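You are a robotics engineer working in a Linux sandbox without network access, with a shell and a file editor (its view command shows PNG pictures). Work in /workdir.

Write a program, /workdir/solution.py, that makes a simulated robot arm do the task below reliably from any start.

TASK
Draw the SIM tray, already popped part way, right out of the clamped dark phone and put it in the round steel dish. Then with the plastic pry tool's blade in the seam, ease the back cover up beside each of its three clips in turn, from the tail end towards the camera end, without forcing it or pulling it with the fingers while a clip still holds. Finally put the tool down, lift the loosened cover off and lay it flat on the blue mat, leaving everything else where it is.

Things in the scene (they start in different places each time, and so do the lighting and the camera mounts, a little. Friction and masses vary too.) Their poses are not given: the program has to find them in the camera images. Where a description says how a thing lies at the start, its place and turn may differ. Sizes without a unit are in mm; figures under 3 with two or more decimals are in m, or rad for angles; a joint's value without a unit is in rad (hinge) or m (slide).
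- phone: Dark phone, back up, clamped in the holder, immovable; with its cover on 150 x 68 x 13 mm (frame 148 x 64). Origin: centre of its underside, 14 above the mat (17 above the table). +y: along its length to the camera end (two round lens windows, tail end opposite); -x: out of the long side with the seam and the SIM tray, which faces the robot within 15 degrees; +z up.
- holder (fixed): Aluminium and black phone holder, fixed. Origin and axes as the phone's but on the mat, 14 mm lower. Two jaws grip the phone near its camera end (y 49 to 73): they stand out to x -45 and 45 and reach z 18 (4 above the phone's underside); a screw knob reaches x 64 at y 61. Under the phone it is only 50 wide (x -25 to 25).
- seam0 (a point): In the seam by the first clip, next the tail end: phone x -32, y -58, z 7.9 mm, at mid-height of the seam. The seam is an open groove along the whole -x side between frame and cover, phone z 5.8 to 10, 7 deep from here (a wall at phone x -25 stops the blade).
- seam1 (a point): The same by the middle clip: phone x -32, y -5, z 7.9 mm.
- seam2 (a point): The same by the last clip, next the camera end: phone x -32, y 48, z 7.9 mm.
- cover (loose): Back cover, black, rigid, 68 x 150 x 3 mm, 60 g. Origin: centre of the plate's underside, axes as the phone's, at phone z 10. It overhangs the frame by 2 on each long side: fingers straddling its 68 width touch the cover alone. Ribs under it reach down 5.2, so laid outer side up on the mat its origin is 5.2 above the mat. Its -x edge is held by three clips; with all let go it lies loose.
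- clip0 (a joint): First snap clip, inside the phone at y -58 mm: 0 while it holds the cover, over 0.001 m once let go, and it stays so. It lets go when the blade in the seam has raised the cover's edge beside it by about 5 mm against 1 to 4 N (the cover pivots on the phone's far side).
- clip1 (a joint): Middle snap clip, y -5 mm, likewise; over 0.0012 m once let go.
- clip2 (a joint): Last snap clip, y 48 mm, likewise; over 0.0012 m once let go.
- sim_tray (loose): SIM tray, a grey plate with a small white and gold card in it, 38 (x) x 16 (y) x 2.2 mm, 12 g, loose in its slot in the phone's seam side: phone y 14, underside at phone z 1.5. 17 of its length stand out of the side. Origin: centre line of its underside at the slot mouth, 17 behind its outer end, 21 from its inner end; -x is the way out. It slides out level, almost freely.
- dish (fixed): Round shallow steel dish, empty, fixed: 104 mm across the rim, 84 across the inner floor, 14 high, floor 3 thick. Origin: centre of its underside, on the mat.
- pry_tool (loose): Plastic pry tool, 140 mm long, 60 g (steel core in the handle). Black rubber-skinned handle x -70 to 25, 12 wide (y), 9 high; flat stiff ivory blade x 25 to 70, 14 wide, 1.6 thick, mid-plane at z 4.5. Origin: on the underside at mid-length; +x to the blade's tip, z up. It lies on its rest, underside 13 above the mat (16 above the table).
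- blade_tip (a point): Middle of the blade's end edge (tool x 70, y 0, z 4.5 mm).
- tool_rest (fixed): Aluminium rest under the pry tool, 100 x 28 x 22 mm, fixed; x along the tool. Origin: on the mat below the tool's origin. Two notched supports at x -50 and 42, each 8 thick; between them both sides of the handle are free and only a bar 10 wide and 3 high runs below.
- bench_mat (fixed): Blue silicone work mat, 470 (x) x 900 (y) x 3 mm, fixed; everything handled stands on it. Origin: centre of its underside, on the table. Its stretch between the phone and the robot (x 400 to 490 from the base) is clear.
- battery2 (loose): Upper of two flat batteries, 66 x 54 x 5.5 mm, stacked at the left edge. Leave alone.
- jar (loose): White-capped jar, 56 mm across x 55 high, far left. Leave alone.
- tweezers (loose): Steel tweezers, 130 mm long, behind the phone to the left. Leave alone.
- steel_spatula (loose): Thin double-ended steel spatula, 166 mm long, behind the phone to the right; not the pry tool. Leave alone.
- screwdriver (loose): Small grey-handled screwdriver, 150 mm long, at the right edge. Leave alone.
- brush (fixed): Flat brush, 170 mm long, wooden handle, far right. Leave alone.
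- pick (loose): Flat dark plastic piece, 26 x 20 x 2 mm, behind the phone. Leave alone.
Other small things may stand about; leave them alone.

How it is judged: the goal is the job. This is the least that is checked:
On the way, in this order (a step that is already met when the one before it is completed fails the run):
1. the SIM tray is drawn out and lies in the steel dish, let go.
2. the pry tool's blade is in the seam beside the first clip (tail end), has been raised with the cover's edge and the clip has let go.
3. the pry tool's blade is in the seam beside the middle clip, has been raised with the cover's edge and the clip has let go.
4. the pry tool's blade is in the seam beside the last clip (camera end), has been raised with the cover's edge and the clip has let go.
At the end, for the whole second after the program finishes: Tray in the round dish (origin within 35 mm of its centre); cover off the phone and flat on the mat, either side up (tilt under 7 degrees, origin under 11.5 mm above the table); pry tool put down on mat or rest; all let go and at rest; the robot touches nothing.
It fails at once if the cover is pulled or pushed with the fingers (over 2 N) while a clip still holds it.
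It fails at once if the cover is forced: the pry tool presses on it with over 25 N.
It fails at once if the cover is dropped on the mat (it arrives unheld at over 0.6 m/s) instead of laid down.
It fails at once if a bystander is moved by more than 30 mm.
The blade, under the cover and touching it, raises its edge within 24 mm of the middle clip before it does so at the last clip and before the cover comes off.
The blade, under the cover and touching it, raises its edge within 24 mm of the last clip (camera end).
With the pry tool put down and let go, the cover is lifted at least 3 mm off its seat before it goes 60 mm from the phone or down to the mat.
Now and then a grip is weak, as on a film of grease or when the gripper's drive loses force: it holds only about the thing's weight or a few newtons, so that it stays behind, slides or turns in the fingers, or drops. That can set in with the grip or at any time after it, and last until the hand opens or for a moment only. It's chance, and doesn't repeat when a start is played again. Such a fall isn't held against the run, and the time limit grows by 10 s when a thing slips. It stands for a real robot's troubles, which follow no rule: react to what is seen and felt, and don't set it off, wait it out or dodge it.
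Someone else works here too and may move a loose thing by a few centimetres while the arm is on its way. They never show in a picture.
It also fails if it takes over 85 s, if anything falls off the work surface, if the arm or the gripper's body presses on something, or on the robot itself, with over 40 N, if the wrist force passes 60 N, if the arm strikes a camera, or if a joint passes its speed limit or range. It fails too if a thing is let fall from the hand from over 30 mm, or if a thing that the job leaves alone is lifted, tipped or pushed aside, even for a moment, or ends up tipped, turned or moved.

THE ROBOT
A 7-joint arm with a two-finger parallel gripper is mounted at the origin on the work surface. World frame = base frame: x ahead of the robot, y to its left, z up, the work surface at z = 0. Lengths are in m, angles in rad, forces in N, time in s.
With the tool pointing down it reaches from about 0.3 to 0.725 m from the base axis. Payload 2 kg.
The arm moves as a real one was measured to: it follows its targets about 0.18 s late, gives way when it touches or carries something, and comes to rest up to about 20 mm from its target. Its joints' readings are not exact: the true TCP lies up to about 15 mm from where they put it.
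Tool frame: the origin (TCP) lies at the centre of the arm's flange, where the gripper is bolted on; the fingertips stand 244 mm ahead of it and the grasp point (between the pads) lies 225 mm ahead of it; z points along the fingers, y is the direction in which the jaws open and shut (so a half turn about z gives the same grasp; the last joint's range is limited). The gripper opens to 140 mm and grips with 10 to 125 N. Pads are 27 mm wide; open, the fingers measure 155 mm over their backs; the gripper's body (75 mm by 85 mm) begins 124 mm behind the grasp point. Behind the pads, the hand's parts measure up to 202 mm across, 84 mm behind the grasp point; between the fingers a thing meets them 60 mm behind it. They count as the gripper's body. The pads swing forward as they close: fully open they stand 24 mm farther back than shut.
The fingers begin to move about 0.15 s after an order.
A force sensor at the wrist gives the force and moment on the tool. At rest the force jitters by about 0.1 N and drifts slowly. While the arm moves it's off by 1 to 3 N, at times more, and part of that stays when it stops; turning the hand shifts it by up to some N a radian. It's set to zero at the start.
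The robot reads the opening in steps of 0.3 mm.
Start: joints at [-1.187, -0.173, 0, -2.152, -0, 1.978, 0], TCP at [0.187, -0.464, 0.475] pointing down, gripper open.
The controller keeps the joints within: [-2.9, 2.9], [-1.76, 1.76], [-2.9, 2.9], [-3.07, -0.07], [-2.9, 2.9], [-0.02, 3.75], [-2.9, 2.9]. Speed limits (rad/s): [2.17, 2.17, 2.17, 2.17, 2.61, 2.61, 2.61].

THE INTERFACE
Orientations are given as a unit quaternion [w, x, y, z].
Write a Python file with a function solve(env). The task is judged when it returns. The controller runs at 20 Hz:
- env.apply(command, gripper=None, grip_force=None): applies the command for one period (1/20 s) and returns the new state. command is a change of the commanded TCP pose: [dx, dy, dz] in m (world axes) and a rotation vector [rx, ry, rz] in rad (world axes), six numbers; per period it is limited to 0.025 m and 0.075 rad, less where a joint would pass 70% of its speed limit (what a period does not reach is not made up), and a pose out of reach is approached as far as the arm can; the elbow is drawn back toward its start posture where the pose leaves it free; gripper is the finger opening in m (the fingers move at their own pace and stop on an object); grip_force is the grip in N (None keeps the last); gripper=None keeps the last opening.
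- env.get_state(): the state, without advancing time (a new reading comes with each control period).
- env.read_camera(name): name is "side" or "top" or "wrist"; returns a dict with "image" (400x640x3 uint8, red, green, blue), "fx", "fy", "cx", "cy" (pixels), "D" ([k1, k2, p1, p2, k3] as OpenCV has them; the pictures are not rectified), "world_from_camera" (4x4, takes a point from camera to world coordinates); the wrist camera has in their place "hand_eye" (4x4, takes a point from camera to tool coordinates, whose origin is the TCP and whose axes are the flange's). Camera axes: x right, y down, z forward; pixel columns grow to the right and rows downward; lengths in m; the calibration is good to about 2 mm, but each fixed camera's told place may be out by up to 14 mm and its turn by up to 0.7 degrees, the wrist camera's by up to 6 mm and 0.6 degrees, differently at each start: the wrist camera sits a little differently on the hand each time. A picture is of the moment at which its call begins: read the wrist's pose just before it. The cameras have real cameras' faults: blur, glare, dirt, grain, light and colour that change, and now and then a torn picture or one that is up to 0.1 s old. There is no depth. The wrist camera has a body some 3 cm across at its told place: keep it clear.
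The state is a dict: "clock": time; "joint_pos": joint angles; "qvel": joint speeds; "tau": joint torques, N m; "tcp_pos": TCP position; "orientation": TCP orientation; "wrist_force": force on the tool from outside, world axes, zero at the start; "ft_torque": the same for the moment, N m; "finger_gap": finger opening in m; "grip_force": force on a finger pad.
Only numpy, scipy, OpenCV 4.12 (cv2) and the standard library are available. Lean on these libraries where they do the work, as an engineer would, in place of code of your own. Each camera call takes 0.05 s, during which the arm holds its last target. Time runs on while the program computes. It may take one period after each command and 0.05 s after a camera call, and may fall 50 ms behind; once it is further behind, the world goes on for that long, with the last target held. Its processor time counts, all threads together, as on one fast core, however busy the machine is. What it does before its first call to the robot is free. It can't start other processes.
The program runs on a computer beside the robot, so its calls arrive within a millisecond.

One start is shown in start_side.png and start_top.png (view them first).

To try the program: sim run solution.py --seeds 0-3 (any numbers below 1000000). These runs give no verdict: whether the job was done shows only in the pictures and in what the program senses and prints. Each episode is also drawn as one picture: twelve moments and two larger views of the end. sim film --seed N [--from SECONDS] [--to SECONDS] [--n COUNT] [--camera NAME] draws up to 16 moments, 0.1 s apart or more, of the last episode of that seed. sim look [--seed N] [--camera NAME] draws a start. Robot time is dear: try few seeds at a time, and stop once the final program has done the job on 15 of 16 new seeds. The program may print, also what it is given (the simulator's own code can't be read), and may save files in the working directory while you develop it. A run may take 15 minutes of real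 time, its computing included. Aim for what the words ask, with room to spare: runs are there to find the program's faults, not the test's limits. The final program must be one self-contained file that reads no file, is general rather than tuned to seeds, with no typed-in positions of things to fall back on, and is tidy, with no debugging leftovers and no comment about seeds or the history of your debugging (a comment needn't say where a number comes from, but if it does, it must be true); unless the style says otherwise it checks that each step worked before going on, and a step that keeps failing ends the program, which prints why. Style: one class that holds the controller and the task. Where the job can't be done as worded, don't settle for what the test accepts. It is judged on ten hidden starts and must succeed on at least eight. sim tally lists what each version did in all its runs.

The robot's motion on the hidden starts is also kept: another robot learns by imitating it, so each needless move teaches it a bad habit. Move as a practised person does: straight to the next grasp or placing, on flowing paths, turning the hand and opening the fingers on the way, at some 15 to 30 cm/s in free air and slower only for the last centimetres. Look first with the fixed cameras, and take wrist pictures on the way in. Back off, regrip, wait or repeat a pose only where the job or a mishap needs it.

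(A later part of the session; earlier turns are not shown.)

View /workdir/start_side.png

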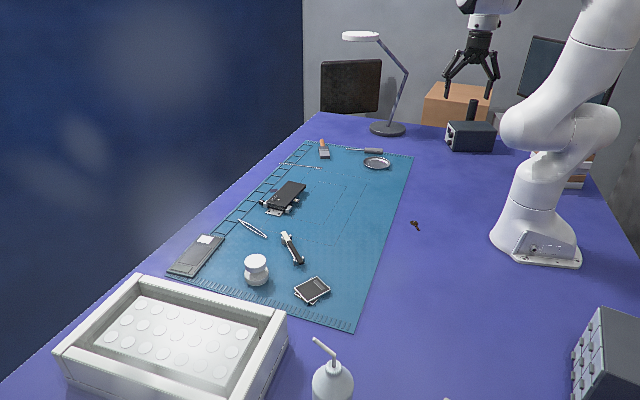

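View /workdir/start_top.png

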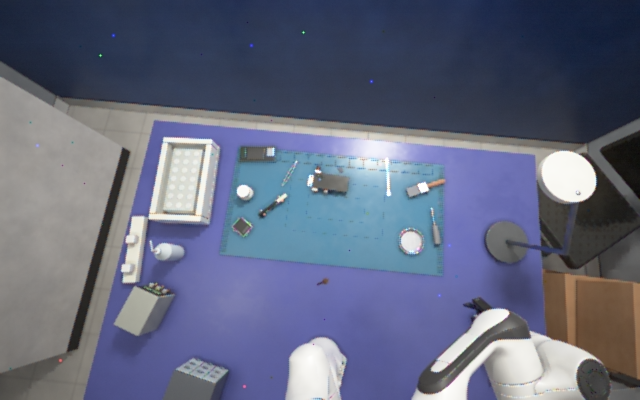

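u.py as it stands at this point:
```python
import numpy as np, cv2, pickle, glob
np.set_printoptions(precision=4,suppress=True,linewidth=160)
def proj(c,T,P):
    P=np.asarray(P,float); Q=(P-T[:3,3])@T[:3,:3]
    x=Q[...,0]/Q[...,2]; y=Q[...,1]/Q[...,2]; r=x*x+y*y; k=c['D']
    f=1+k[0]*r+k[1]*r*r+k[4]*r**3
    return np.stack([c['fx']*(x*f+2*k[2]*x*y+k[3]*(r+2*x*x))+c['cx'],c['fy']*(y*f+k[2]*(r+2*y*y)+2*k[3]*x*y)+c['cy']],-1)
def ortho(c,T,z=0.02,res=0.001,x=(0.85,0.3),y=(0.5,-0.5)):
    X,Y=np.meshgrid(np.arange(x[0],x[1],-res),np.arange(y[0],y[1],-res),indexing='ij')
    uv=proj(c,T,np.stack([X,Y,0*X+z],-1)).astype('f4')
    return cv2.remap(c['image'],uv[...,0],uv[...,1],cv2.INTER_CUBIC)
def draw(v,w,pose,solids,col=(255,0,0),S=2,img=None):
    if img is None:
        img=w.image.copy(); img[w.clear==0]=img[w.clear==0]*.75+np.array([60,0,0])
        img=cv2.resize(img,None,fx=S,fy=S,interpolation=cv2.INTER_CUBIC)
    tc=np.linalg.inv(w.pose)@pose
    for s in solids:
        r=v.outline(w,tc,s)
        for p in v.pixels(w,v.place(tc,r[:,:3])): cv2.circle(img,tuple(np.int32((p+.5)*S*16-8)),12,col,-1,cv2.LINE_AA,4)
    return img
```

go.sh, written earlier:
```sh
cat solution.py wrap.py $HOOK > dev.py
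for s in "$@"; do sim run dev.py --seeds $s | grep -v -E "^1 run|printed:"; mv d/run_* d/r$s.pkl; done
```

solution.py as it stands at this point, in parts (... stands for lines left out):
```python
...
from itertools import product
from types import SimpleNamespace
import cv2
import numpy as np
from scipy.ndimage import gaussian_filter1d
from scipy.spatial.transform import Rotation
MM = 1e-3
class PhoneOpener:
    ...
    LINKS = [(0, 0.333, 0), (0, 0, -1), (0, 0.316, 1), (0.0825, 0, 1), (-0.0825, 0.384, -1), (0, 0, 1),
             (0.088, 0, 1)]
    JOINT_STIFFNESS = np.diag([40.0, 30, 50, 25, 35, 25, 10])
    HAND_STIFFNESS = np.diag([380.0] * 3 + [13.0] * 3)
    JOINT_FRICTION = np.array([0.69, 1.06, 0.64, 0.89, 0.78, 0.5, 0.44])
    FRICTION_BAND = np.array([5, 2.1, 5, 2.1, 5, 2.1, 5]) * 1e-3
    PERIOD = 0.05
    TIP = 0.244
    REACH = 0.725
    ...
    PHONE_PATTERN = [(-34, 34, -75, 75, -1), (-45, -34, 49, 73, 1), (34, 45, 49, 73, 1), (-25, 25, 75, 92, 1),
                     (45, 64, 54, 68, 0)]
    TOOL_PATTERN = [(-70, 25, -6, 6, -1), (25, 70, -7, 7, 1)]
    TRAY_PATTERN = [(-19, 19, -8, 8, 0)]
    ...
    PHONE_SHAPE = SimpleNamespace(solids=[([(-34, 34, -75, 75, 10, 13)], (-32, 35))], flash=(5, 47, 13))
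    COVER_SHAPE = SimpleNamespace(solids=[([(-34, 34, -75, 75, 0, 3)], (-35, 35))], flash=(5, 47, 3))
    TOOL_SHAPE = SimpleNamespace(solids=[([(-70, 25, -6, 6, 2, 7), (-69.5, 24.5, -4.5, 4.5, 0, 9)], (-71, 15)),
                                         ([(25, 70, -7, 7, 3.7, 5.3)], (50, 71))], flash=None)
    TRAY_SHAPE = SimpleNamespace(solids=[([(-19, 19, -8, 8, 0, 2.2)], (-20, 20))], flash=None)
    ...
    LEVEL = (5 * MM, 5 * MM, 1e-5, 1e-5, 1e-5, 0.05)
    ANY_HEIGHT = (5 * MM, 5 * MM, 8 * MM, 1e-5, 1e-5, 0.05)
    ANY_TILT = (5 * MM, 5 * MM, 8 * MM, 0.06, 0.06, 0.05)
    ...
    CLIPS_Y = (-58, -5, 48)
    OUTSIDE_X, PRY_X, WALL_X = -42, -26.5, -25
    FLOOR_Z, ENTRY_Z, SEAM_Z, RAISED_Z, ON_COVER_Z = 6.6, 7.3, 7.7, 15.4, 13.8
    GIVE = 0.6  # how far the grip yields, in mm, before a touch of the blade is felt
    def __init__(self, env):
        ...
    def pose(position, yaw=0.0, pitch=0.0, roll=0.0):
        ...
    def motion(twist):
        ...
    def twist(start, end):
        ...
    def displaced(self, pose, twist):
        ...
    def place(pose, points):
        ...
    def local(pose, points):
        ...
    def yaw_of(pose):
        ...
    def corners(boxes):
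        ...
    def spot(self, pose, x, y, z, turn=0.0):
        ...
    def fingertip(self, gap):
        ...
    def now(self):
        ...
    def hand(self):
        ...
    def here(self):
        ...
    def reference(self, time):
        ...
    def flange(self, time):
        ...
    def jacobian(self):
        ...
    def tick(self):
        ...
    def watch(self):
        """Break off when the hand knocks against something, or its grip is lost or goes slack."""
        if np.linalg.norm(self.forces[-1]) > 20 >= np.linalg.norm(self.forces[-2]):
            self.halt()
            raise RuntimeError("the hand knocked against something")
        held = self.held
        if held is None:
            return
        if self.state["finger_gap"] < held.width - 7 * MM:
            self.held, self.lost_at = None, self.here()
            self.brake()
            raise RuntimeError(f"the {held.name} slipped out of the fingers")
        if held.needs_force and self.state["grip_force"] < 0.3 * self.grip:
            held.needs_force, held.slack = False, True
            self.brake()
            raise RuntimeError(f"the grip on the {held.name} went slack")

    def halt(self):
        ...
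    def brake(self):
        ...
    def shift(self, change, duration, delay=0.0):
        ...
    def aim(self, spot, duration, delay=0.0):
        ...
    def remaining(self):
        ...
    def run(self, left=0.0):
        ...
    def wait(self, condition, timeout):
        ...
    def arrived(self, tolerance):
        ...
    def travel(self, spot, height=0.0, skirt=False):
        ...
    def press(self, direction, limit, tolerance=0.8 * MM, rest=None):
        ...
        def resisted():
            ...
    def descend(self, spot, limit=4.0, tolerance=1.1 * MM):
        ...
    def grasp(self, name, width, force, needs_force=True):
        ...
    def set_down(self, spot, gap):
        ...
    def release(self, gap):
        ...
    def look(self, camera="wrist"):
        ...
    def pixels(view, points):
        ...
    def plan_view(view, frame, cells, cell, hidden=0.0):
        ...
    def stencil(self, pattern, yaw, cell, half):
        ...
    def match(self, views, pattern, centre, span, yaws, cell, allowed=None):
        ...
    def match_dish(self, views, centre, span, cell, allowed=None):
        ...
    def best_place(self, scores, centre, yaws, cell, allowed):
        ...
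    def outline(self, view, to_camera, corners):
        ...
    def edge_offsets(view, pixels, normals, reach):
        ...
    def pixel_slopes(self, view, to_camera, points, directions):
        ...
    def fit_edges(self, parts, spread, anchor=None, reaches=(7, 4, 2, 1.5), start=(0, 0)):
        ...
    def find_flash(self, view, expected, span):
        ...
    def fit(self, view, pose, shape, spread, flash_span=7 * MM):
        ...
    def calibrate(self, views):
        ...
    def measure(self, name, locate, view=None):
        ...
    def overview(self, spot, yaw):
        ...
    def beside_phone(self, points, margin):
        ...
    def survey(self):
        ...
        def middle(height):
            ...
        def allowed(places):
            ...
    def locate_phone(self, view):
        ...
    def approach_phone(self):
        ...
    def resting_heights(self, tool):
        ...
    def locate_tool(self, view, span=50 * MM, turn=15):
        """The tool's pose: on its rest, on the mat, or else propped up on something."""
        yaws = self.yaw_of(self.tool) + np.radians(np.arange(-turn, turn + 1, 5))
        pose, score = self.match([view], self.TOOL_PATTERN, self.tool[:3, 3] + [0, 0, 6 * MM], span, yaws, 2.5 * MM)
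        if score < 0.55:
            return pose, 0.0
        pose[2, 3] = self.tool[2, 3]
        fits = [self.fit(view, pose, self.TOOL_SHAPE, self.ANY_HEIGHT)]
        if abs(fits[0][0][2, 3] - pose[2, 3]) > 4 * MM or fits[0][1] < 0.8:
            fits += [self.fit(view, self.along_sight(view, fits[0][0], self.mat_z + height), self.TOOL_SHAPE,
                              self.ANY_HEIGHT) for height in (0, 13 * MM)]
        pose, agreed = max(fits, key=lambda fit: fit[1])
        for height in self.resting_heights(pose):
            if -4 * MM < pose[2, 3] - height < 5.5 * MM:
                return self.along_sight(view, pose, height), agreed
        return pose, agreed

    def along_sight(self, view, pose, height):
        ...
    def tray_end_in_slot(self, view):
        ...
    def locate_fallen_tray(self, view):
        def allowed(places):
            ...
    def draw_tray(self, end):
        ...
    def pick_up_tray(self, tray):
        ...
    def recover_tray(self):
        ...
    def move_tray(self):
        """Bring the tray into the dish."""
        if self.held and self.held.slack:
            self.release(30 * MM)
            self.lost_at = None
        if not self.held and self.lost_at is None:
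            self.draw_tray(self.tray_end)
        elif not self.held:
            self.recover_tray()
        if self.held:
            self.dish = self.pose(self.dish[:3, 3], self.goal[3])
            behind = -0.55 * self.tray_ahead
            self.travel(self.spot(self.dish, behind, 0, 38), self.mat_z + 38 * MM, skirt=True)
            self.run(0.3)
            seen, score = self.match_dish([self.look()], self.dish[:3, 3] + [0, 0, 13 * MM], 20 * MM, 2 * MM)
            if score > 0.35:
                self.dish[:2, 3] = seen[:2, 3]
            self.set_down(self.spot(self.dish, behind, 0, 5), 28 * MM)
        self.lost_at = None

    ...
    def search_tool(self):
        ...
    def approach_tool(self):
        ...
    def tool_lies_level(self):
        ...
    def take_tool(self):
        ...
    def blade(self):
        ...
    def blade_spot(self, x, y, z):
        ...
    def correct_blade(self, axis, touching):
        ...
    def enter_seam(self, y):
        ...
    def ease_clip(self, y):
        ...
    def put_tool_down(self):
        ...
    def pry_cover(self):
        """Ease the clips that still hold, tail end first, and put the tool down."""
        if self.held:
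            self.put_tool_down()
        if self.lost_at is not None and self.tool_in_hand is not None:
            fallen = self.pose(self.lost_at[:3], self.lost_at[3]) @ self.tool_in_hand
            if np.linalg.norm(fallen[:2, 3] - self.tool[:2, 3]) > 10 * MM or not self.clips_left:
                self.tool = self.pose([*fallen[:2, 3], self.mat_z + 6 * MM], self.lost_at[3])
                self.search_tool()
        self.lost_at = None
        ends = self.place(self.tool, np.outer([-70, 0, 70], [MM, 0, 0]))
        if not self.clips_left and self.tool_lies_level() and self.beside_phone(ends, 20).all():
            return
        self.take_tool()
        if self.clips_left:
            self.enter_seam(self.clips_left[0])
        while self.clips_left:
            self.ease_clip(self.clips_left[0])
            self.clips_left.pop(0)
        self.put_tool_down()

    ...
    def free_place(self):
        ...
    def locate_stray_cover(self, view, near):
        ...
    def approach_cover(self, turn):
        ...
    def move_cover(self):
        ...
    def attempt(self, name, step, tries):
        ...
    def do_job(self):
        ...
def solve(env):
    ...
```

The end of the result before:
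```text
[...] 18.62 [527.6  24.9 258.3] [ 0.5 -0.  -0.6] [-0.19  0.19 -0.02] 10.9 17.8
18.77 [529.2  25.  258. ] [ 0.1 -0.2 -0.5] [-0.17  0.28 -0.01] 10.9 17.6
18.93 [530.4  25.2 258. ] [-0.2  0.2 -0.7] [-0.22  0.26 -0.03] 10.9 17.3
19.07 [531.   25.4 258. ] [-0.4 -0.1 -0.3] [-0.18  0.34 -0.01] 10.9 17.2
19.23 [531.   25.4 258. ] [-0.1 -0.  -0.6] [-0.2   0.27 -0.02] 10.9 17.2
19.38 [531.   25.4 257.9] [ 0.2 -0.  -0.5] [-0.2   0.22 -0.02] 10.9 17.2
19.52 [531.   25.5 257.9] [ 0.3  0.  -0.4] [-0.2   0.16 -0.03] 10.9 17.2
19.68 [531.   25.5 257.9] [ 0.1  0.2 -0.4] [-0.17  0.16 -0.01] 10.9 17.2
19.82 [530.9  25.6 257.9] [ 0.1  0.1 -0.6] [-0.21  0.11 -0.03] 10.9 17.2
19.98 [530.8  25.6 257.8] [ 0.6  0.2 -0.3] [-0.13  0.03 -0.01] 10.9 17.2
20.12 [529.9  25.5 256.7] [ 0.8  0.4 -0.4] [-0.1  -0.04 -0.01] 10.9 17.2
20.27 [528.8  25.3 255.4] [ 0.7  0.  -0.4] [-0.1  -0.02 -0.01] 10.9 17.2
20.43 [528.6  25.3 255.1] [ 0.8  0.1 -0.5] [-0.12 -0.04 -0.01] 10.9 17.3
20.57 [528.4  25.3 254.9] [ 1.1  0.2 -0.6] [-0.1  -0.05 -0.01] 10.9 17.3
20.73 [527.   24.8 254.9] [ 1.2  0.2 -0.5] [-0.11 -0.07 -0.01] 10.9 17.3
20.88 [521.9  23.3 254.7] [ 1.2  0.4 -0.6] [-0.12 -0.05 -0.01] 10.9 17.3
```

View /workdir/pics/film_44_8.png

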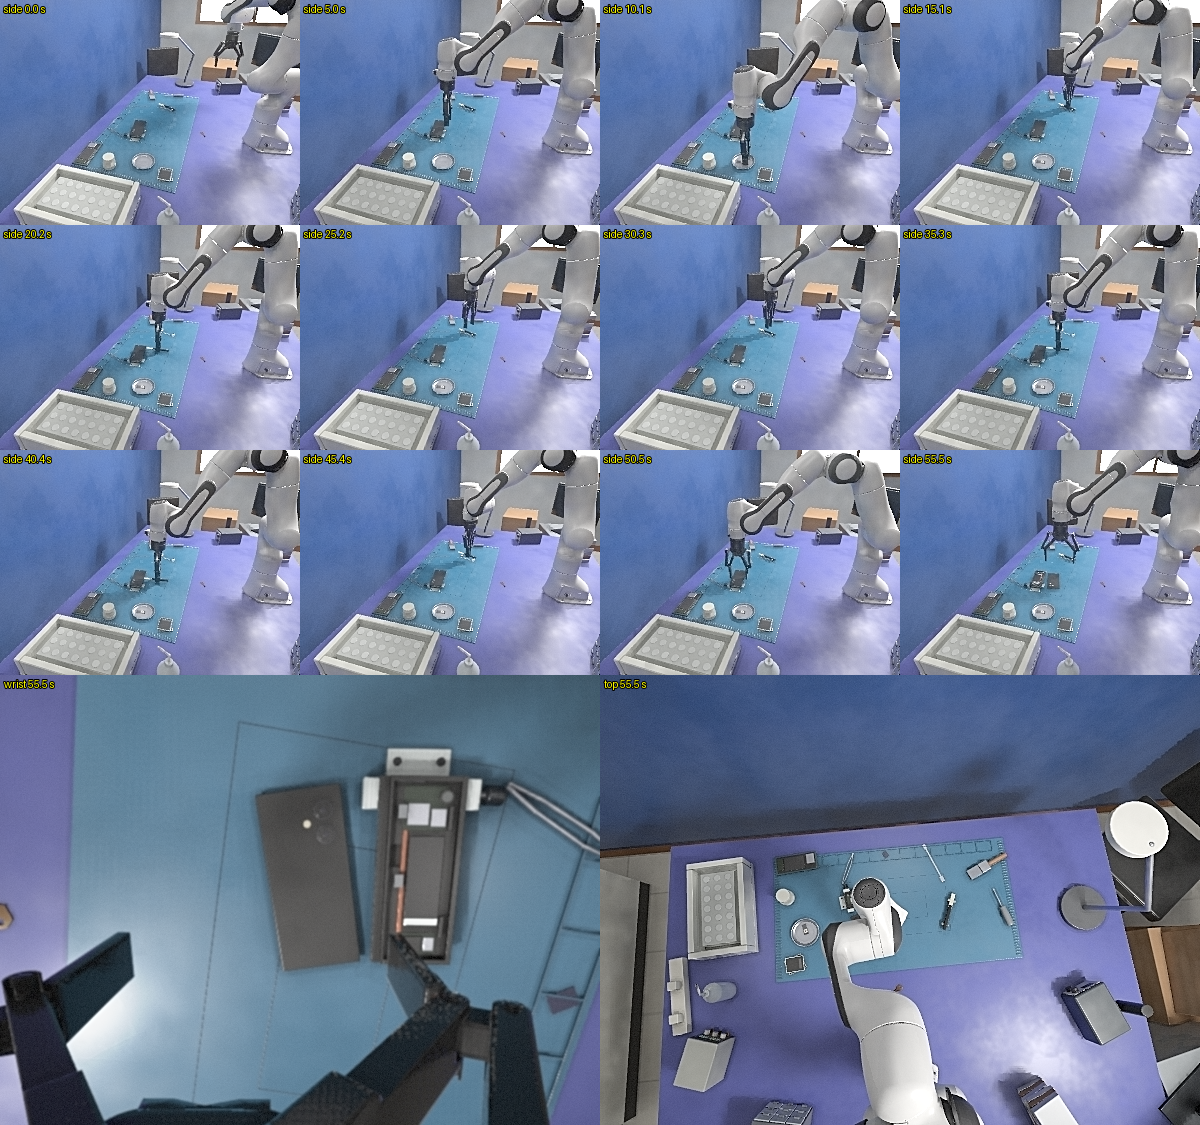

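```bash
cd /workdir && python3 - <<'E'
from u import *
for f in sorted(glob.glob('d/r*.pkl')):
    log,pics=pickle.load(open(f,'rb'));g=np.array([l[0]['grip_force'] for l in log]);c=np.array([l[2] or 1 for l in log]);gap=np.array([l[0]['finger_gap'] for l in log]);t=[l[0]['clock'] for l in log]
    on=(c<gap-.005)&(g>0.5);o=[]
    idx=np.flatnonzero(np.diff(np.r_[0,on,0])).reshape(-1,2)
    for a,b in idx:
        if b-a>4:o.append('%.0fs gap%.0f first %s min %.1f med %.1f'%(t[a],gap[a+3]*1e3,np.round(g[a:a+3]),g[a+2:b].min(),np.median(g[a:b])))
    print(f,*o,sep='\n   ')
E
```

```text
d/r0.pkl
d/r1.pkl
   49s gap67 first [21. 21. 21.] min 20.6 med 20.7
d/r11.pkl
d/r12.pkl
   40s gap67 first [21. 21. 21.] min 20.7 med 20.8
d/r13.pkl
d/r2.pkl
   33s gap67 first [21. 21. 21.] min 20.8 med 20.9
d/r3.pkl
   50s gap67 first [21. 21. 21.] min 20.9 med 21.0
d/r4.pkl
   35s gap67 first [21. 21. 21.] min 20.7 med 20.8
d/r5.pkl
d/r6.pkl
   32s gap67 first [21. 21. 21.] min 20.4 med 20.4
d/r7.pkl
   34s gap67 first [21. 21. 21.] min 4.6 med 25.2
d/r8.pkl
   51s gap67 first [21. 21. 21.] min 20.7 med 20.7
d/r9.pkl
   38s gap67 first [21. 21. 21.] min 20.7 med 20.7
```

```bash
cd /workdir && python3 - <<'E'
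from u import *
for f in sorted(glob.glob('d/r*.pkl')):
    log,pics=pickle.load(open(f,'rb'));g=np.array([l[0]['grip_force'] for l in log]);c=np.array([1 if l[2] is None else l[2] for l in log]);gap=np.array([l[0]['finger_gap'] for l in log]);t=[l[0]['clock'] for l in log]
    on=(c<gap-.005)&(g>0.5);o=[]
    idx=np.flatnonzero(np.diff(np.r_[0,on,0])).reshape(-1,2)
    for a,b in idx:
        if b-a>4:o.append('%.0fs gap%.1f first %s min %.1f med %.1f'%(t[a],gap[a+3]*1e3,np.round(g[a:a+3]),g[a+2:b].min(),np.median(g[a:b])))
    print(f,*o,sep='\n   ')
E
```

```text
d/r0.pkl
   5s gap12.8 first [29. 29. 29.] min 29.0 med 29.4
   14s gap6.4 first [47. 80. 80.] min 80.0 med 80.1
d/r1.pkl
   6s gap12.6 first [29. 29. 29.] min 29.1 med 29.1
   14s gap9.2 first [47. 44. 44.] min 44.1 med 44.2
   49s gap66.7 first [21. 21. 21.] min 20.6 med 20.7
d/r11.pkl
   8s gap8.9 first [49. 49. 49.] min 48.7 med 48.7
d/r12.pkl
   6s gap13.7 first [20. 20. 20.] min 20.0 med 20.0
   12s gap14.5 first [ 1. 17. 17.] min 16.8 med 16.8
   20s gap8.9 first [49. 49. 49.] min 48.7 med 48.8
   40s gap66.7 first [21. 21. 21.] min 20.7 med 20.8
d/r13.pkl
   6s gap13.7 first [20. 20. 20.] min 20.0 med 20.1
   15s gap7.8 first [51. 50. 50.] min 49.7 med 49.7
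   19s gap9.2 first [ 1. 48. 49.] min 48.6 med 48.7
   26s gap8.6 first [ 1. 49. 49.] min 48.6 med 48.6
   30s gap8.9 first [ 1. 49. 49.] min 48.6 med 48.6
d/r2.pkl
   5s gap13.7 first [20. 20. 20.] min 20.2 med 20.2
   14s gap8.9 first [49. 49. 49.] min 48.7 med 48.8
   33s gap66.7 first [21. 21. 21.] min 20.8 med 20.9
d/r3.pkl
   5s gap12.8 first [29. 29. 29.] min 1.6 med 29.7
   15s gap9.2 first [47. 44. 44.] min 5.8 med 9.5
   50s gap66.7 first [21. 21. 21.] min 20.9 med 21.0
d/r4.pkl
   5s gap13.7 first [20. 20. 20.] min 19.8 med 19.9
   13s gap8.9 first [49. 49. 49.] min 48.7 med 48.8
   35s gap66.7 first [21. 21. 21.] min 20.7 med 20.8
d/r5.pkl
   9s gap8.9 first [49. 49. 49.] min 48.7 med 48.7
d/r6.pkl
   4s gap13.7 first [20. 20. 20.] min 20.2 med 20.2
   13s gap8.9 first [49. 49. 49.] min 48.7 med 48.8
   32s gap66.7 first [21. 21. 21.] min 20.4 med 20.4
d/r7.pkl
   6s gap13.7 first [20. 20. 20.] min 20.0 med 20.1
   14s gap8.9 first [49. 49. 49.] min 48.7 med 48.8
   34s gap66.7 first [21. 21. 21.] min 4.6 med 25.2
d/r8.pkl
   6s gap13.4 first [20. 20. 20.] min 20.2 med 20.2
   15s gap8.9 first [49. 49. 49.] min 17.1 med 17.3
   27s gap8.9 first [49. 49. 49.] min 8.7 med 8.8
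   31s gap8.9 first [49. 49. 49.] min 48.7 med 48.8
   51s gap66.7 first [21. 21. 21.] min 20.7 med 20.7
d/r9.pkl
   5s gap13.4 first [20. 20. 20.] min 1.0 med 5.8
   9s gap13.1 first [20. 20. 20.] min 20.1 med 20.1
   17s gap8.9 first [ 1. 49. 49.] min 48.7 med 48.7
   38s gap66.7 first [21. 21. 21.] min 20.7 med 20.7
```

```bash
cd /workdir && python3 - <<'E'
s=open('solution.py').read()
s=s.replace('self.state["grip_force"] < 0.3 * self.grip','self.state["grip_force"] < 0.7 * self.grip')
s=s.replace('''        for height in self.resting_heights(pose):
            if -4 * MM < pose[2, 3] - height < 5.5 * MM:
                return self.along_sight(view, pose, height), agreed
        return pose, agreed
''','''        height = min(self.resting_heights(pose), key=lambda level: abs(pose[2, 3] - level))
        if self.tool_home is None or -4 * MM < pose[2, 3] - height < 5.5 * MM:
            return self.along_sight(view, pose, height), agreed
        return pose, agreed
''')
s=s.replace('''"""The tool's pose: on its rest, on the mat, or else propped up on something."""''','''"""The tool's pose: on its rest or on the mat, or, once it has been handled, propped up on something."""''')
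open('solution.py','w').write(s)
E
(echo "WHAT='pry tool';COND=lambda o:np.linalg.norm((o.here()-o.held.taken)[:2])>.05"; cat hk_drop.py) > hk.py; HOOK=hk.py bash go.sh 13
```

```text
seed 13: ran (48.84 s, 0.54 s of it while the program computed)
  peaks (forces smoothed over 0.04 s; joint_speed as a share of its limit): {'wrist_N': 3.84, 'joint_speed': 0.57}
       4.7 phone [1.0, 1.0] [651.2  15.8  17. ] [-6.4 -0.  -0. ]
       13.3 pry tool [0.94, 0.87] [514.6 176.8  16. ] [-6.1 -0.  -0. ]
       >>> emulated drop at 15.8
    16.0 s, prying the cover: the grip on the pry tool went slack
    16.3 s, prying the cover: the pry tool slipped out of the fingers
       17.7 pry tool [1.0, 1.0] [508.4  44.7   3. ] [-4.4 -0.  -0. ]
       18.8 pry tool [0.88, 0.96] [508.7  46.3   3. ] [-4.2 -0.  -0. ]
    20.4 s, prying the cover: the grip on the pry tool went slack
       24.0 pry tool [0.96, 0.94] [514.9 176.2  16. ] [-6.2 -0.  -0. ]
       29.0 blade 0 [-26.  -57.2   6.4] [-1.5  0.2  0.8]
       31.2 blade 2 [-26.6 -57.6   5. ] [-1.4  0.1  1.6]
       34.0 blade 2 [-26.5  -4.5   6. ] [-0.8  0.3  1.3]
       36.7 blade 2 [-26.4  47.9   6.1] [-1.2 -0.1  1.9]
       42.5 cover [0.71, 0.71] [650.8  14.7  27. ] [-6.4 -0.  -0. ]
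       47.5 cover [0.82, 0.84] [538.9  42.7   8.2] [-6.6 -0.  -0. ]
    Done in 47.5 s.
seed 13 drawn, picture: /workdir/pics/film_65_13.png
```

View /workdir/pics/film_65_13.png

```bash
cd /workdir && sim tally | tail -3; python3 - <<'E'
from u import *
log,pics=pickle.load(open('d/r13.pkl','rb'))
for l in log[::1]:
    if 19.8<l[0]['clock']<21: print(round(l[0]['clock'],2),np.round(np.array(l[0]['tcp_pos'])*1e3,1),np.round(l[0]['wrist_force'],1),round(l[0]['finger_gap']*1e3,1),round(l[0]['grip_force'],1))
E
```

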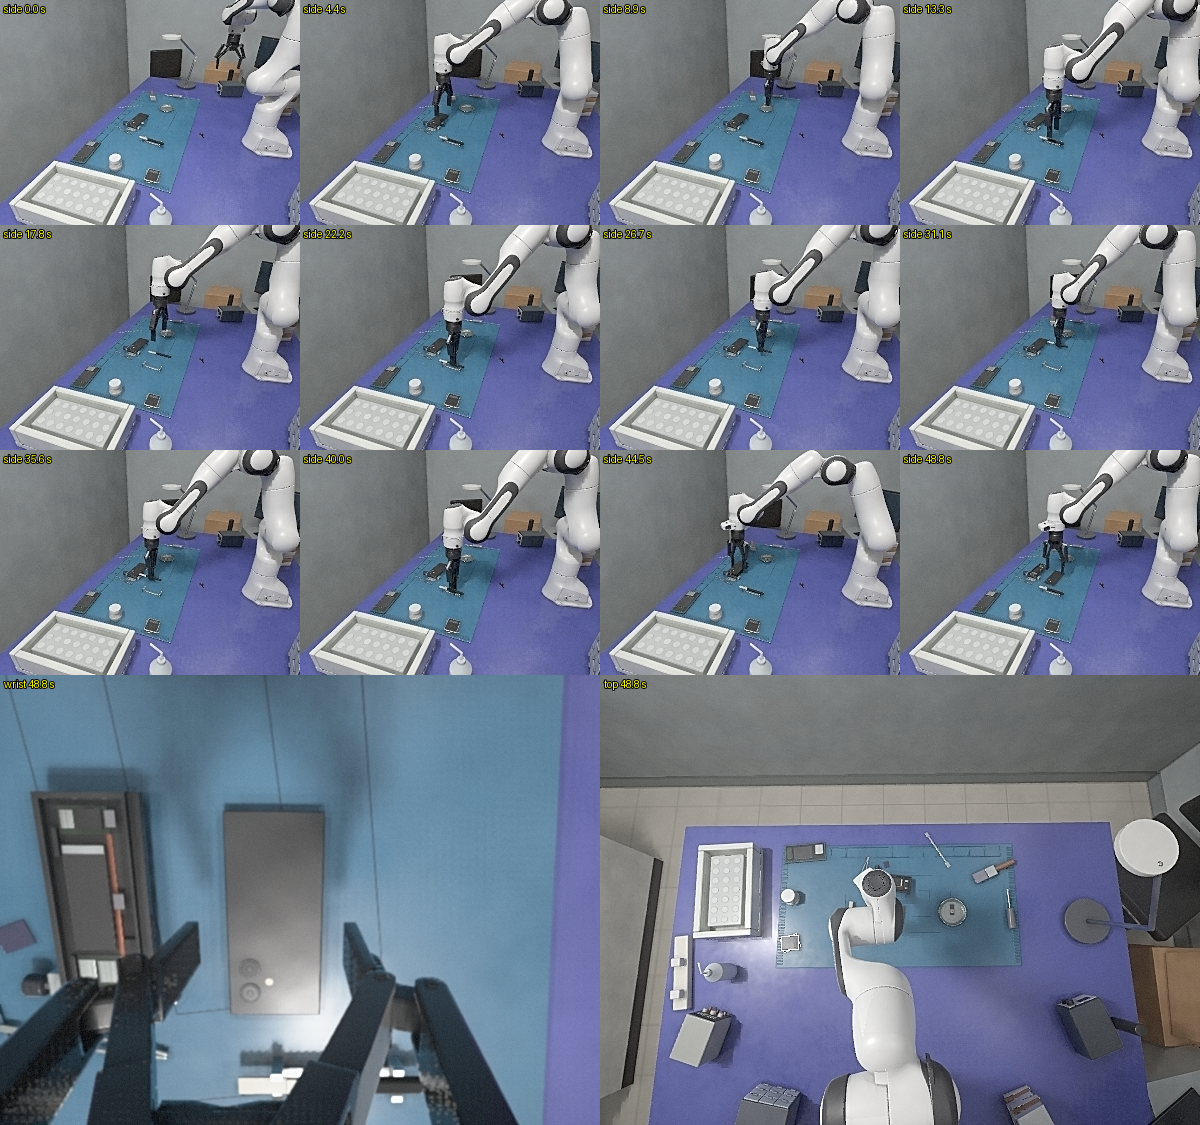

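```text
version 16, cap.py: 20 runs, on seeds 100-119; peak wrist force 0 N, highest fall 0 mm, largest shift of a thing to be left alone 0 mm
version 17, dev.py: 1 runs, on seeds 13; peak wrist force 4 N, highest fall 21 mm, largest shift of a thing to be left alone 0 mm
The program as it stands hasn't run.
19.84 [499.4  46.8 248.2] [ 0.2 -0.2  0.2] 25.9 0.0
19.89 [499.4  46.8 248.2] [ 0.3 -0.3  0.2] 25.9 0.0
19.94 [499.4  46.8 248.1] [ 0.4 -0.1  0.2] 25.9 0.0
19.99 [499.3  46.8 248.1] [ 0.5 -0.1  0.2] 25.9 0.0
20.04 [499.3  46.8 248.1] [ 0.2 -0.2  0.1] 25.9 0.0
20.09 [499.3  46.8 248. ] [ 0.3 -0.3  0.2] 16.2 0.0
20.14 [499.3  46.8 248.6] [ 0.7 -0.8  0.8] 8.4 50.3
20.19 [499.3  46.8 249.1] [ 0.2 -0.6 -0. ] 8.4 49.6
20.29 [498.9  46.8 248.9] [ 0.4 -0.1 -0.7] 8.4 49.6
20.34 [498.6  46.8 248.6] [-0.1 -0.2 -1.3] 8.4 49.6
20.39 [498.6  46.8 248.8] [ 0.3 -0.5 -1.2] 10.0 24.2
20.44 [498.8  46.8 249.6] [ 0.7 -0.5 -1.4] 10.6 19.1
20.49 [499.2  46.9 251.1] [ 1.1 -0.6 -0.9] 10.6 17.8
20.54 [499.6  46.9 252.7] [ 0.9 -0.1 -0.7] 10.6 17.7
20.59 [499.7  46.9 254. ] [ 1.1 -0.3 -1.2] 10.6 17.7
20.64 [499.7  46.9 255.2] [ 0.8 -0.4 -0.9] 10.6 17.6
20.69 [499.5  46.9 256.6] [ 0.2 -0.2 -1.5] 10.6 17.6
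20.74 [499.5  46.9 258.8] [ 0.3 -0.9 -1.4] 10.6 17.6
20.79 [499.7  46.9 262.1] [-0.6 -0.3 -2.3] 10.6 17.6
20.84 [500.1  47.  266.8] [ 0.4  0.  -1.3] 10.6 17.6
20.89 [500.4  47.3 272.1] [ 0.7 -0.5 -0.4] 10.6 17.6
20.94 [500.4  48.3 277.3] [ 1.5 -0.7  0.2] 10.6 17.6
20.99 [499.8  50.6 281.6] [ 1.5 -1.  -0. ] 10.6 17.7
```

```bash
cd /workdir && python3 - <<'E'
s=open('solution.py').read()
s=s.replace('''        if self.held:
            self.put_tool_down()
        if self.lost_at is not None and''','''        if self.held and self.tool_lies_level() and np.linalg.norm((self.goal - self.held.taken)[:2]) < 3 * MM:
            self.set_down(self.held.taken, 26 * MM)
        elif self.held:
            self.put_tool_down()
        if self.lost_at is not None and''')
open('solution.py','w').write(s)
E
(echo "WHAT='pry tool';COND=lambda o:len(o.clips_left)==2 and o.blade()[1]>-7"; cat hk_drop.py) > hk.py; HOOK=hk.py bash go.sh 12
```

```text
seed 12: ran (48.88 s, 0.18 s of it while the program computed)
  peaks (forces smoothed over 0.04 s; joint_speed as a share of its limit): {'wrist_N': 8.92, 'joint_speed': 0.58}
       4.4 phone [1.0, 0.98] [620.4  41.2  17. ] [-9. -0. -0.]
       14.4 pry tool [0.88, 0.92] [517.4 210.6  16. ] [-8.6 -0.  -0. ]
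       19.5 blade 0 [-26.4 -58.    6.4] [-2.   0.4  0.5]
       21.7 blade 2 [-26.5 -57.6   5.3] [-1.  -0.4  1.9]
       >>> emulated drop at 22.5
    22.7 s, prying the cover: the grip on the pry tool went slack
       25.0 descend True [ 0.8  0.5 14. ]
       26.9 pry tool [0.94, 0.93] [519.5 209.9  16. ] [-9. -0. -0.]
       31.7 blade 0 [-25.   -4.7   6.4] [-1.   0.2  0.3]
       34.0 blade 2 [-26.6  -4.7   4.9] [-1.2  0.2  1.4]
       36.8 blade 2 [-26.6  48.6   6. ] [-0.5  0.2  1.8]
       42.5 cover [0.85, 0.86] [619.9  40.6  27. ] [-9.1 -0.  -0. ]
       47.6 cover [0.93, 0.98] [508.3  68.9   8.2] [-9.3 -0.  -0. ]
    Done in 47.6 s.
seed 12 drawn, picture: /workdir/pics/film_66_12.png
```

View /workdir/pics/film_66_12.png

```bash
cd /workdir && (echo "WHAT='cover';COND=lambda o:np.linalg.norm((o.here()-o.held.taken)[:2])>.003"; cat hk_drop.py) > hk.py; HOOK=hk.py bash go.sh 6
```

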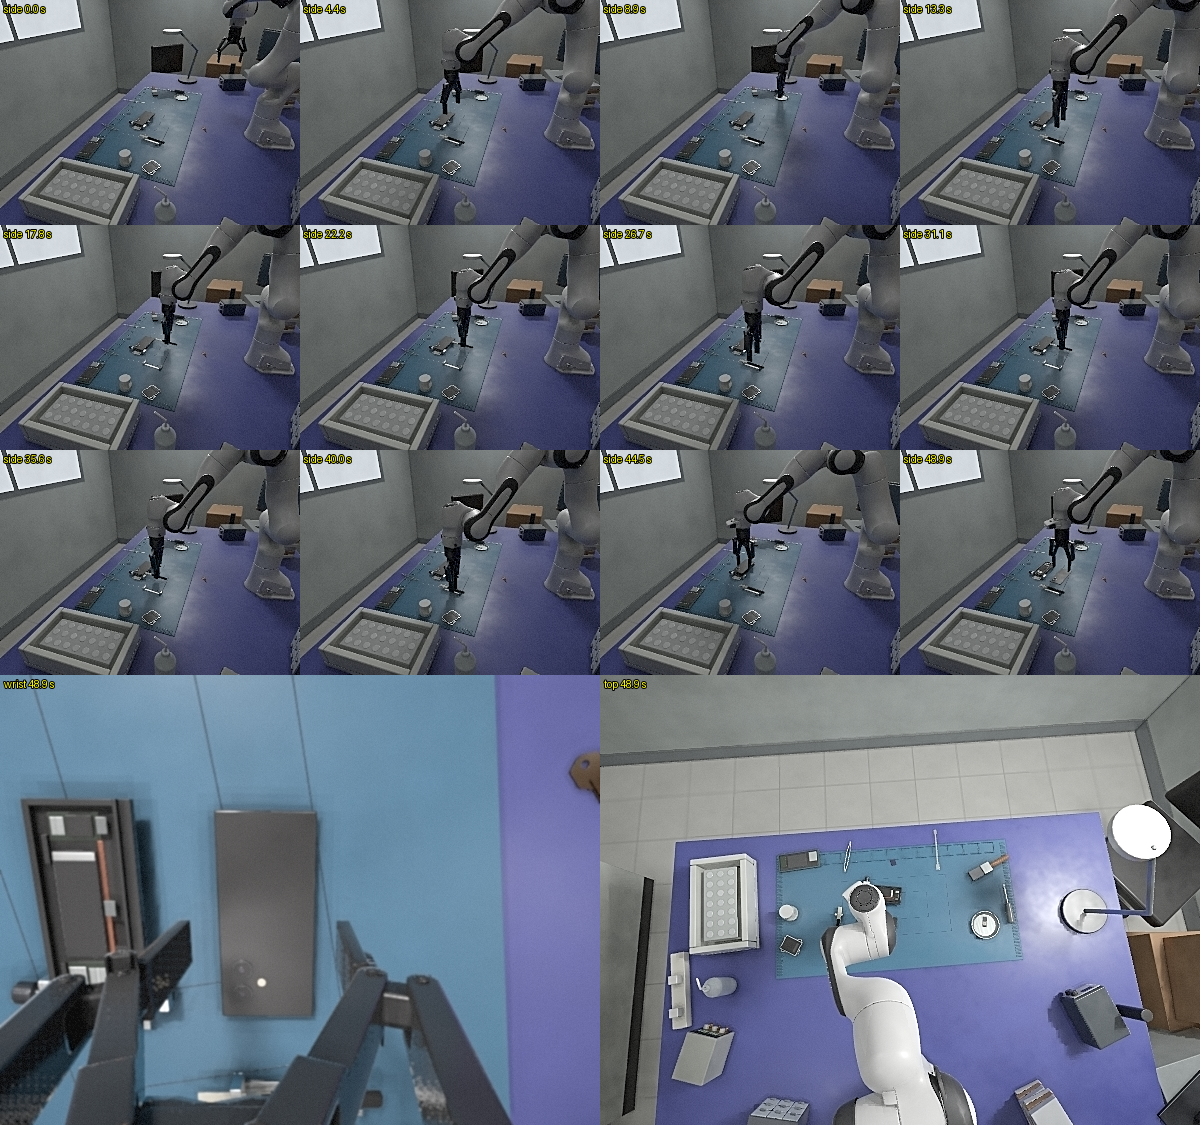

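```text
seed 6: ran (60.65 s, 4.0 s of it while the program computed)
  peaks (forces smoothed over 0.04 s; joint_speed as a share of its limit): {'wrist_N': 7.76, 'joint_speed': 0.5}
       3.8 phone [0.98, 0.99] [479.2 -44.6  17. ] [-3. -0. -0.]
       13.7 pry tool [0.9, 0.91] [ 473.3 -302.7   16. ] [38.3 -0.  -0. ]
    15.6 s, prying the cover: the grip on the pry tool went slack
       17.7 pry tool [0.91, 0.93] [ 473.  -301.9   16. ] [38.4 -0.  -0. ]
       22.7 blade 0 [-25.3 -58.6   7. ] [-2.3  0.8  0.4]
    23.8 s, prying the cover: the grip on the pry tool went slack
       26.9 descend True [ 0.3 -0.3  5.5]
       29.0 pry tool [0.93, 0.9] [ 472.9 -304.8   16. ] [39.1 -0.  -0. ]
       34.1 blade 0 [-25.4 -58.7   6.9] [-2.6  0.5  0.9]
       36.2 blade 2 [-26.2 -58.5   5.4] [-0.2  0.1  1.9]
       39.0 blade 2 [-26.3  -5.1   5.8] [-1.9  0.5  2.5]
       41.7 blade 2 [-26.4  47.8   6.5] [-0.4  0.1  1.7]
       48.1 cover [0.98, 0.95] [479.1 -44.4  27. ] [-3.4 -0.  -0. ]
       >>> emulated drop at 50.4
    50.9 s, moving the cover: the cover slipped out of the fingers
       53.5 cover [0.37, 0.28, 0.35, 0.38, 0.32] 53.5 s, moving the cover: the cover cannot be made out in the wrist pictures
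       55.5 cover [0.36, 0.43, 0.4, 0.4, 0.34] 55.5 s, moving the cover: the cover cannot be made out in the wrist pictures
       57.5 cover [0.39, 0.35, 0.29, 0.41, 0.39] 57.5 s, moving the cover: the cover cannot be made out in the wrist pictures
       59.4 cover [0.39, 0.42, 0.39, 0.43, 0.38] 59.4 s, moving the cover: the cover cannot be made out in the wrist pictures
    Stopped: moving the cover failed 5 times.
seed 6 drawn, picture: /workdir/pics/film_67_6.png
```

View /workdir/pics/film_67_6.png

```bash
cd /workdir && cp d/r6.pkl d/cd6.pkl; python3 - <<'E'
from u import *
log,pics=pickle.load(open('d/r6.pkl','rb'))
for l in log[::2]:
    if 15.2<l[0]['clock']<16.6 or 23.3<l[0]['clock']<24.6 or 49.6<l[0]['clock']<51.4: print(round(l[0]['clock'],2),np.round(np.array(l[0]['tcp_pos'])*1e3,1),np.round(l[0]['wrist_force'],1),round(l[0]['finger_gap']*1e3,1),round(l[0]['grip_force'],1))
E
```

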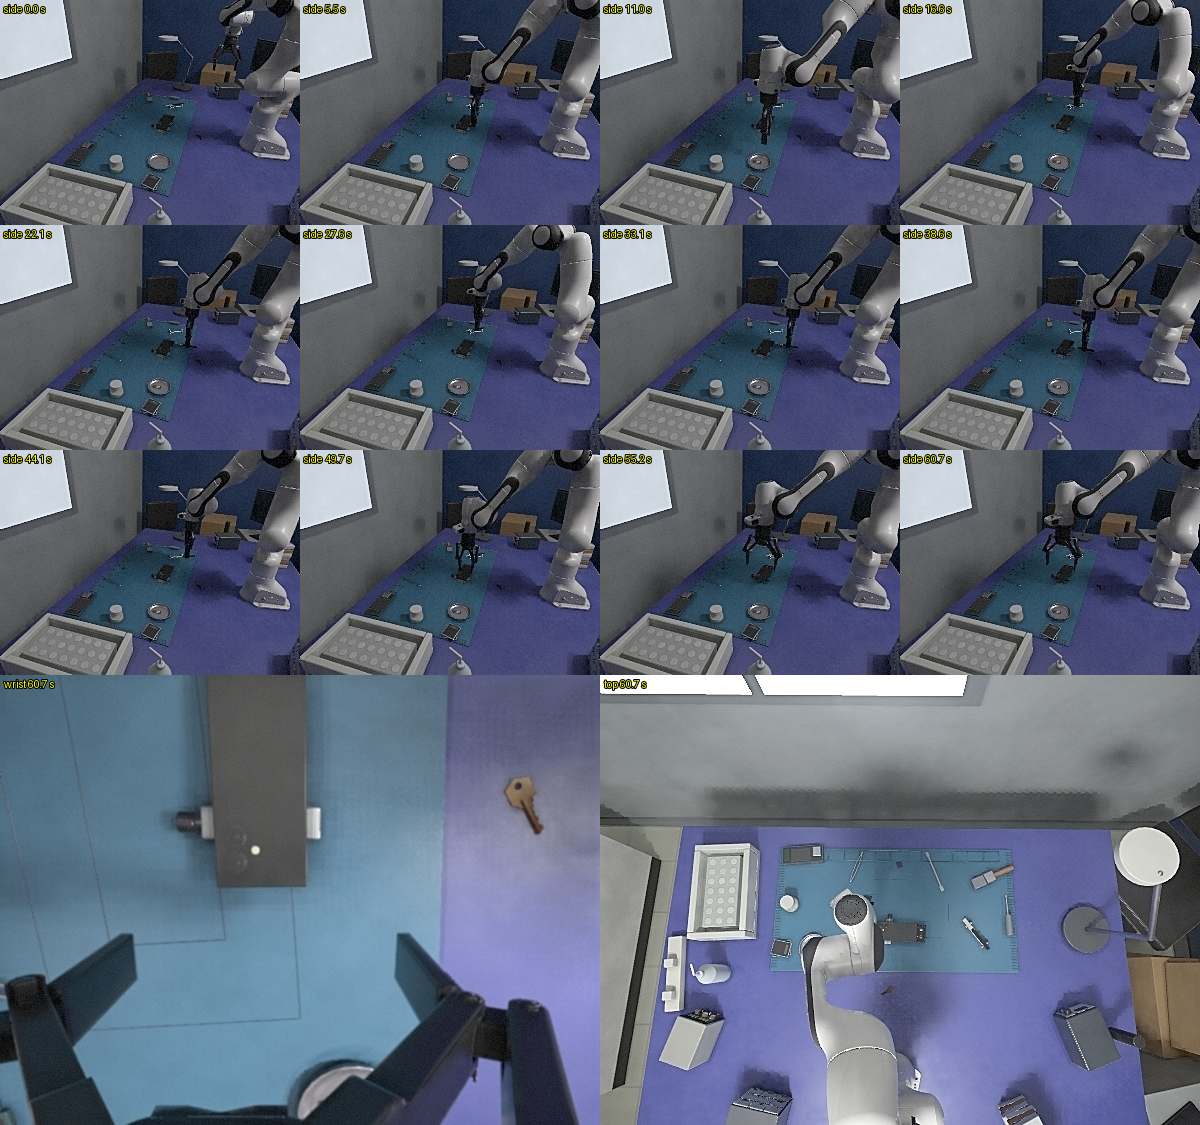

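```text
15.23 [ 465.8 -308.3  253.9] [-0.5 -0.4  0.3] 25.9 0.0
15.33 [ 465.8 -308.3  254.3] [-0.4 -1.1  0. ] 8.9 48.9
15.48 [ 465.6 -308.5  254.3] [-0.9 -0.4 -0.8] 8.9 48.7
15.58 [ 465.7 -308.2  254.3] [-0.8 -0.3 -1.1] 10.3 24.8
15.68 [ 466.1 -307.3  255.6] [-0.4  0.2 -0.7] 10.9 16.1
15.78 [ 466.2 -307.3  257.1] [-0.6 -0.4 -0.6] 10.9 15.9
15.88 [ 465.8 -307.9  257.1] [-0.5 -0.4 -0.9] 10.9 15.9
15.98 [ 465.6 -308.2  256.7] [-0.6 -0.5 -0.8] 10.9 15.9
16.08 [ 465.8 -307.9  255.7] [-0.9 -0.2 -0.4] 10.9 15.9
16.18 [ 466.1 -307.5  254.6] [-0.6 -0.5 -0.7] 10.9 15.9
16.28 [ 466.  -307.8  254. ] [-0.7 -0.7 -0.9] 10.9 15.9
16.38 [ 465.9 -307.9  253.9] [-1.3 -0.1  1.2] 10.9 15.9
16.48 [ 465.9 -307.9  253.9] [-0.8 -0.3  0.2] 20.9 0.0
16.58 [ 465.9 -307.9  253.9] [-0.9 -0.2 -0.3] 25.9 0.0
23.38 [367.7 -97.5 259.9] [-0.8 -0.3 -1. ] 8.9 48.7
23.48 [367.6 -97.4 260.5] [-0.4 -0.2 -1.8] 8.9 48.7
23.58 [367.9 -97.4 261.8] [-0.5 -0.2 -1.5] 8.9 48.7
23.68 [368.  -97.5 263.6] [-0.6 -0.4 -1. ] 8.9 48.7
23.78 [367.9 -97.4 265.4] [-1. -0. -1.] 8.9 48.4
23.88 [368.  -97.3 266.9] [-0.7  0.2 -0.6] 8.4 53.4
23.98 [367.9 -97.2 267.1] [ 0.1  0.  -0.7] 8.4 52.7
24.08 [367.1 -97.2 265.6] [-0.5  0.9  2. ] 8.4 53.0
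24.18 [365.7 -96.9 263.8] [-1.3  1.1  5.1] 8.4 53.3
24.28 [364.  -96.8 263. ] [1.5 1.3 4.5] 8.4 53.3
24.38 [361.5 -96.9 263.3] [2.5 0.1 3.7] 8.4 53.1
24.48 [356.8 -97.4 262.7] [ 0.2 -0.4 -0.7] 8.4 52.8
24.58 [350.7 -96.4 259.7] [-1.5  0.7 -1.2] 8.4 52.7
49.68 [479.2 -45.3 263.7] [-0.7 -0.9 -0.7] 66.7 20.7
49.78 [479.2 -45.5 264.5] [-1.  -0.8 -0.8] 66.7 20.7
49.88 [479.3 -45.4 266.6] [-0.3 -0.3 -1.5] 66.7 20.7
49.98 [479.7 -45.3 270.7] [-0.1 -0.6 -1.3] 66.7 20.7
50.08 [479.8 -45.4 275.6] [-0.6 -0.3 -0.4] 66.7 20.7
50.18 [479.2 -45.3 279.7] [-1.2 -0.5 -0.8] 66.7 20.7
50.28 [479.1 -44.  282.5] [-0.6 -0.7  0.2] 66.7 20.7
50.38 [479.4 -39.6 283.5] [-0.4 -1.9 -0.5] 66.7 20.7
50.48 [479.5 -29.9 283. ] [-0.1 -0.8 -1.3] 66.7 20.7
50.58 [479.6 -14.  282.4] [-1.1 -1.9  0.9] 73.4 0.0
50.68 [479.8   6.9 283. ] [-1.1 -1.7 -0.3] 73.9 0.0
50.78 [478.9  31.1 283.6] [ 0.1 -0.7 -0.4] 73.9 0.0
50.88 [477.5  56.  283.6] [-0.8 -0.7 -0. ] 64.2 0.0
50.98 [477.7  80.2 284. ] [-0.9 -0.8 -0.7] 52.2 0.0
51.08 [478.2 101.1 284.3] [-0.3  2.   0.8] 51.9 0.0
51.18 [478.4 110.2 286.5] [-1.2  1.7 -1. ] 51.9 0.0
51.28 [480.3 109.  293.6] [-0.8 -0.4 -2.3] 51.9 0.0
51.38 [481.9 106.  306.4] [ 0.2 -0.7 -0.2] 51.9 0.0
```

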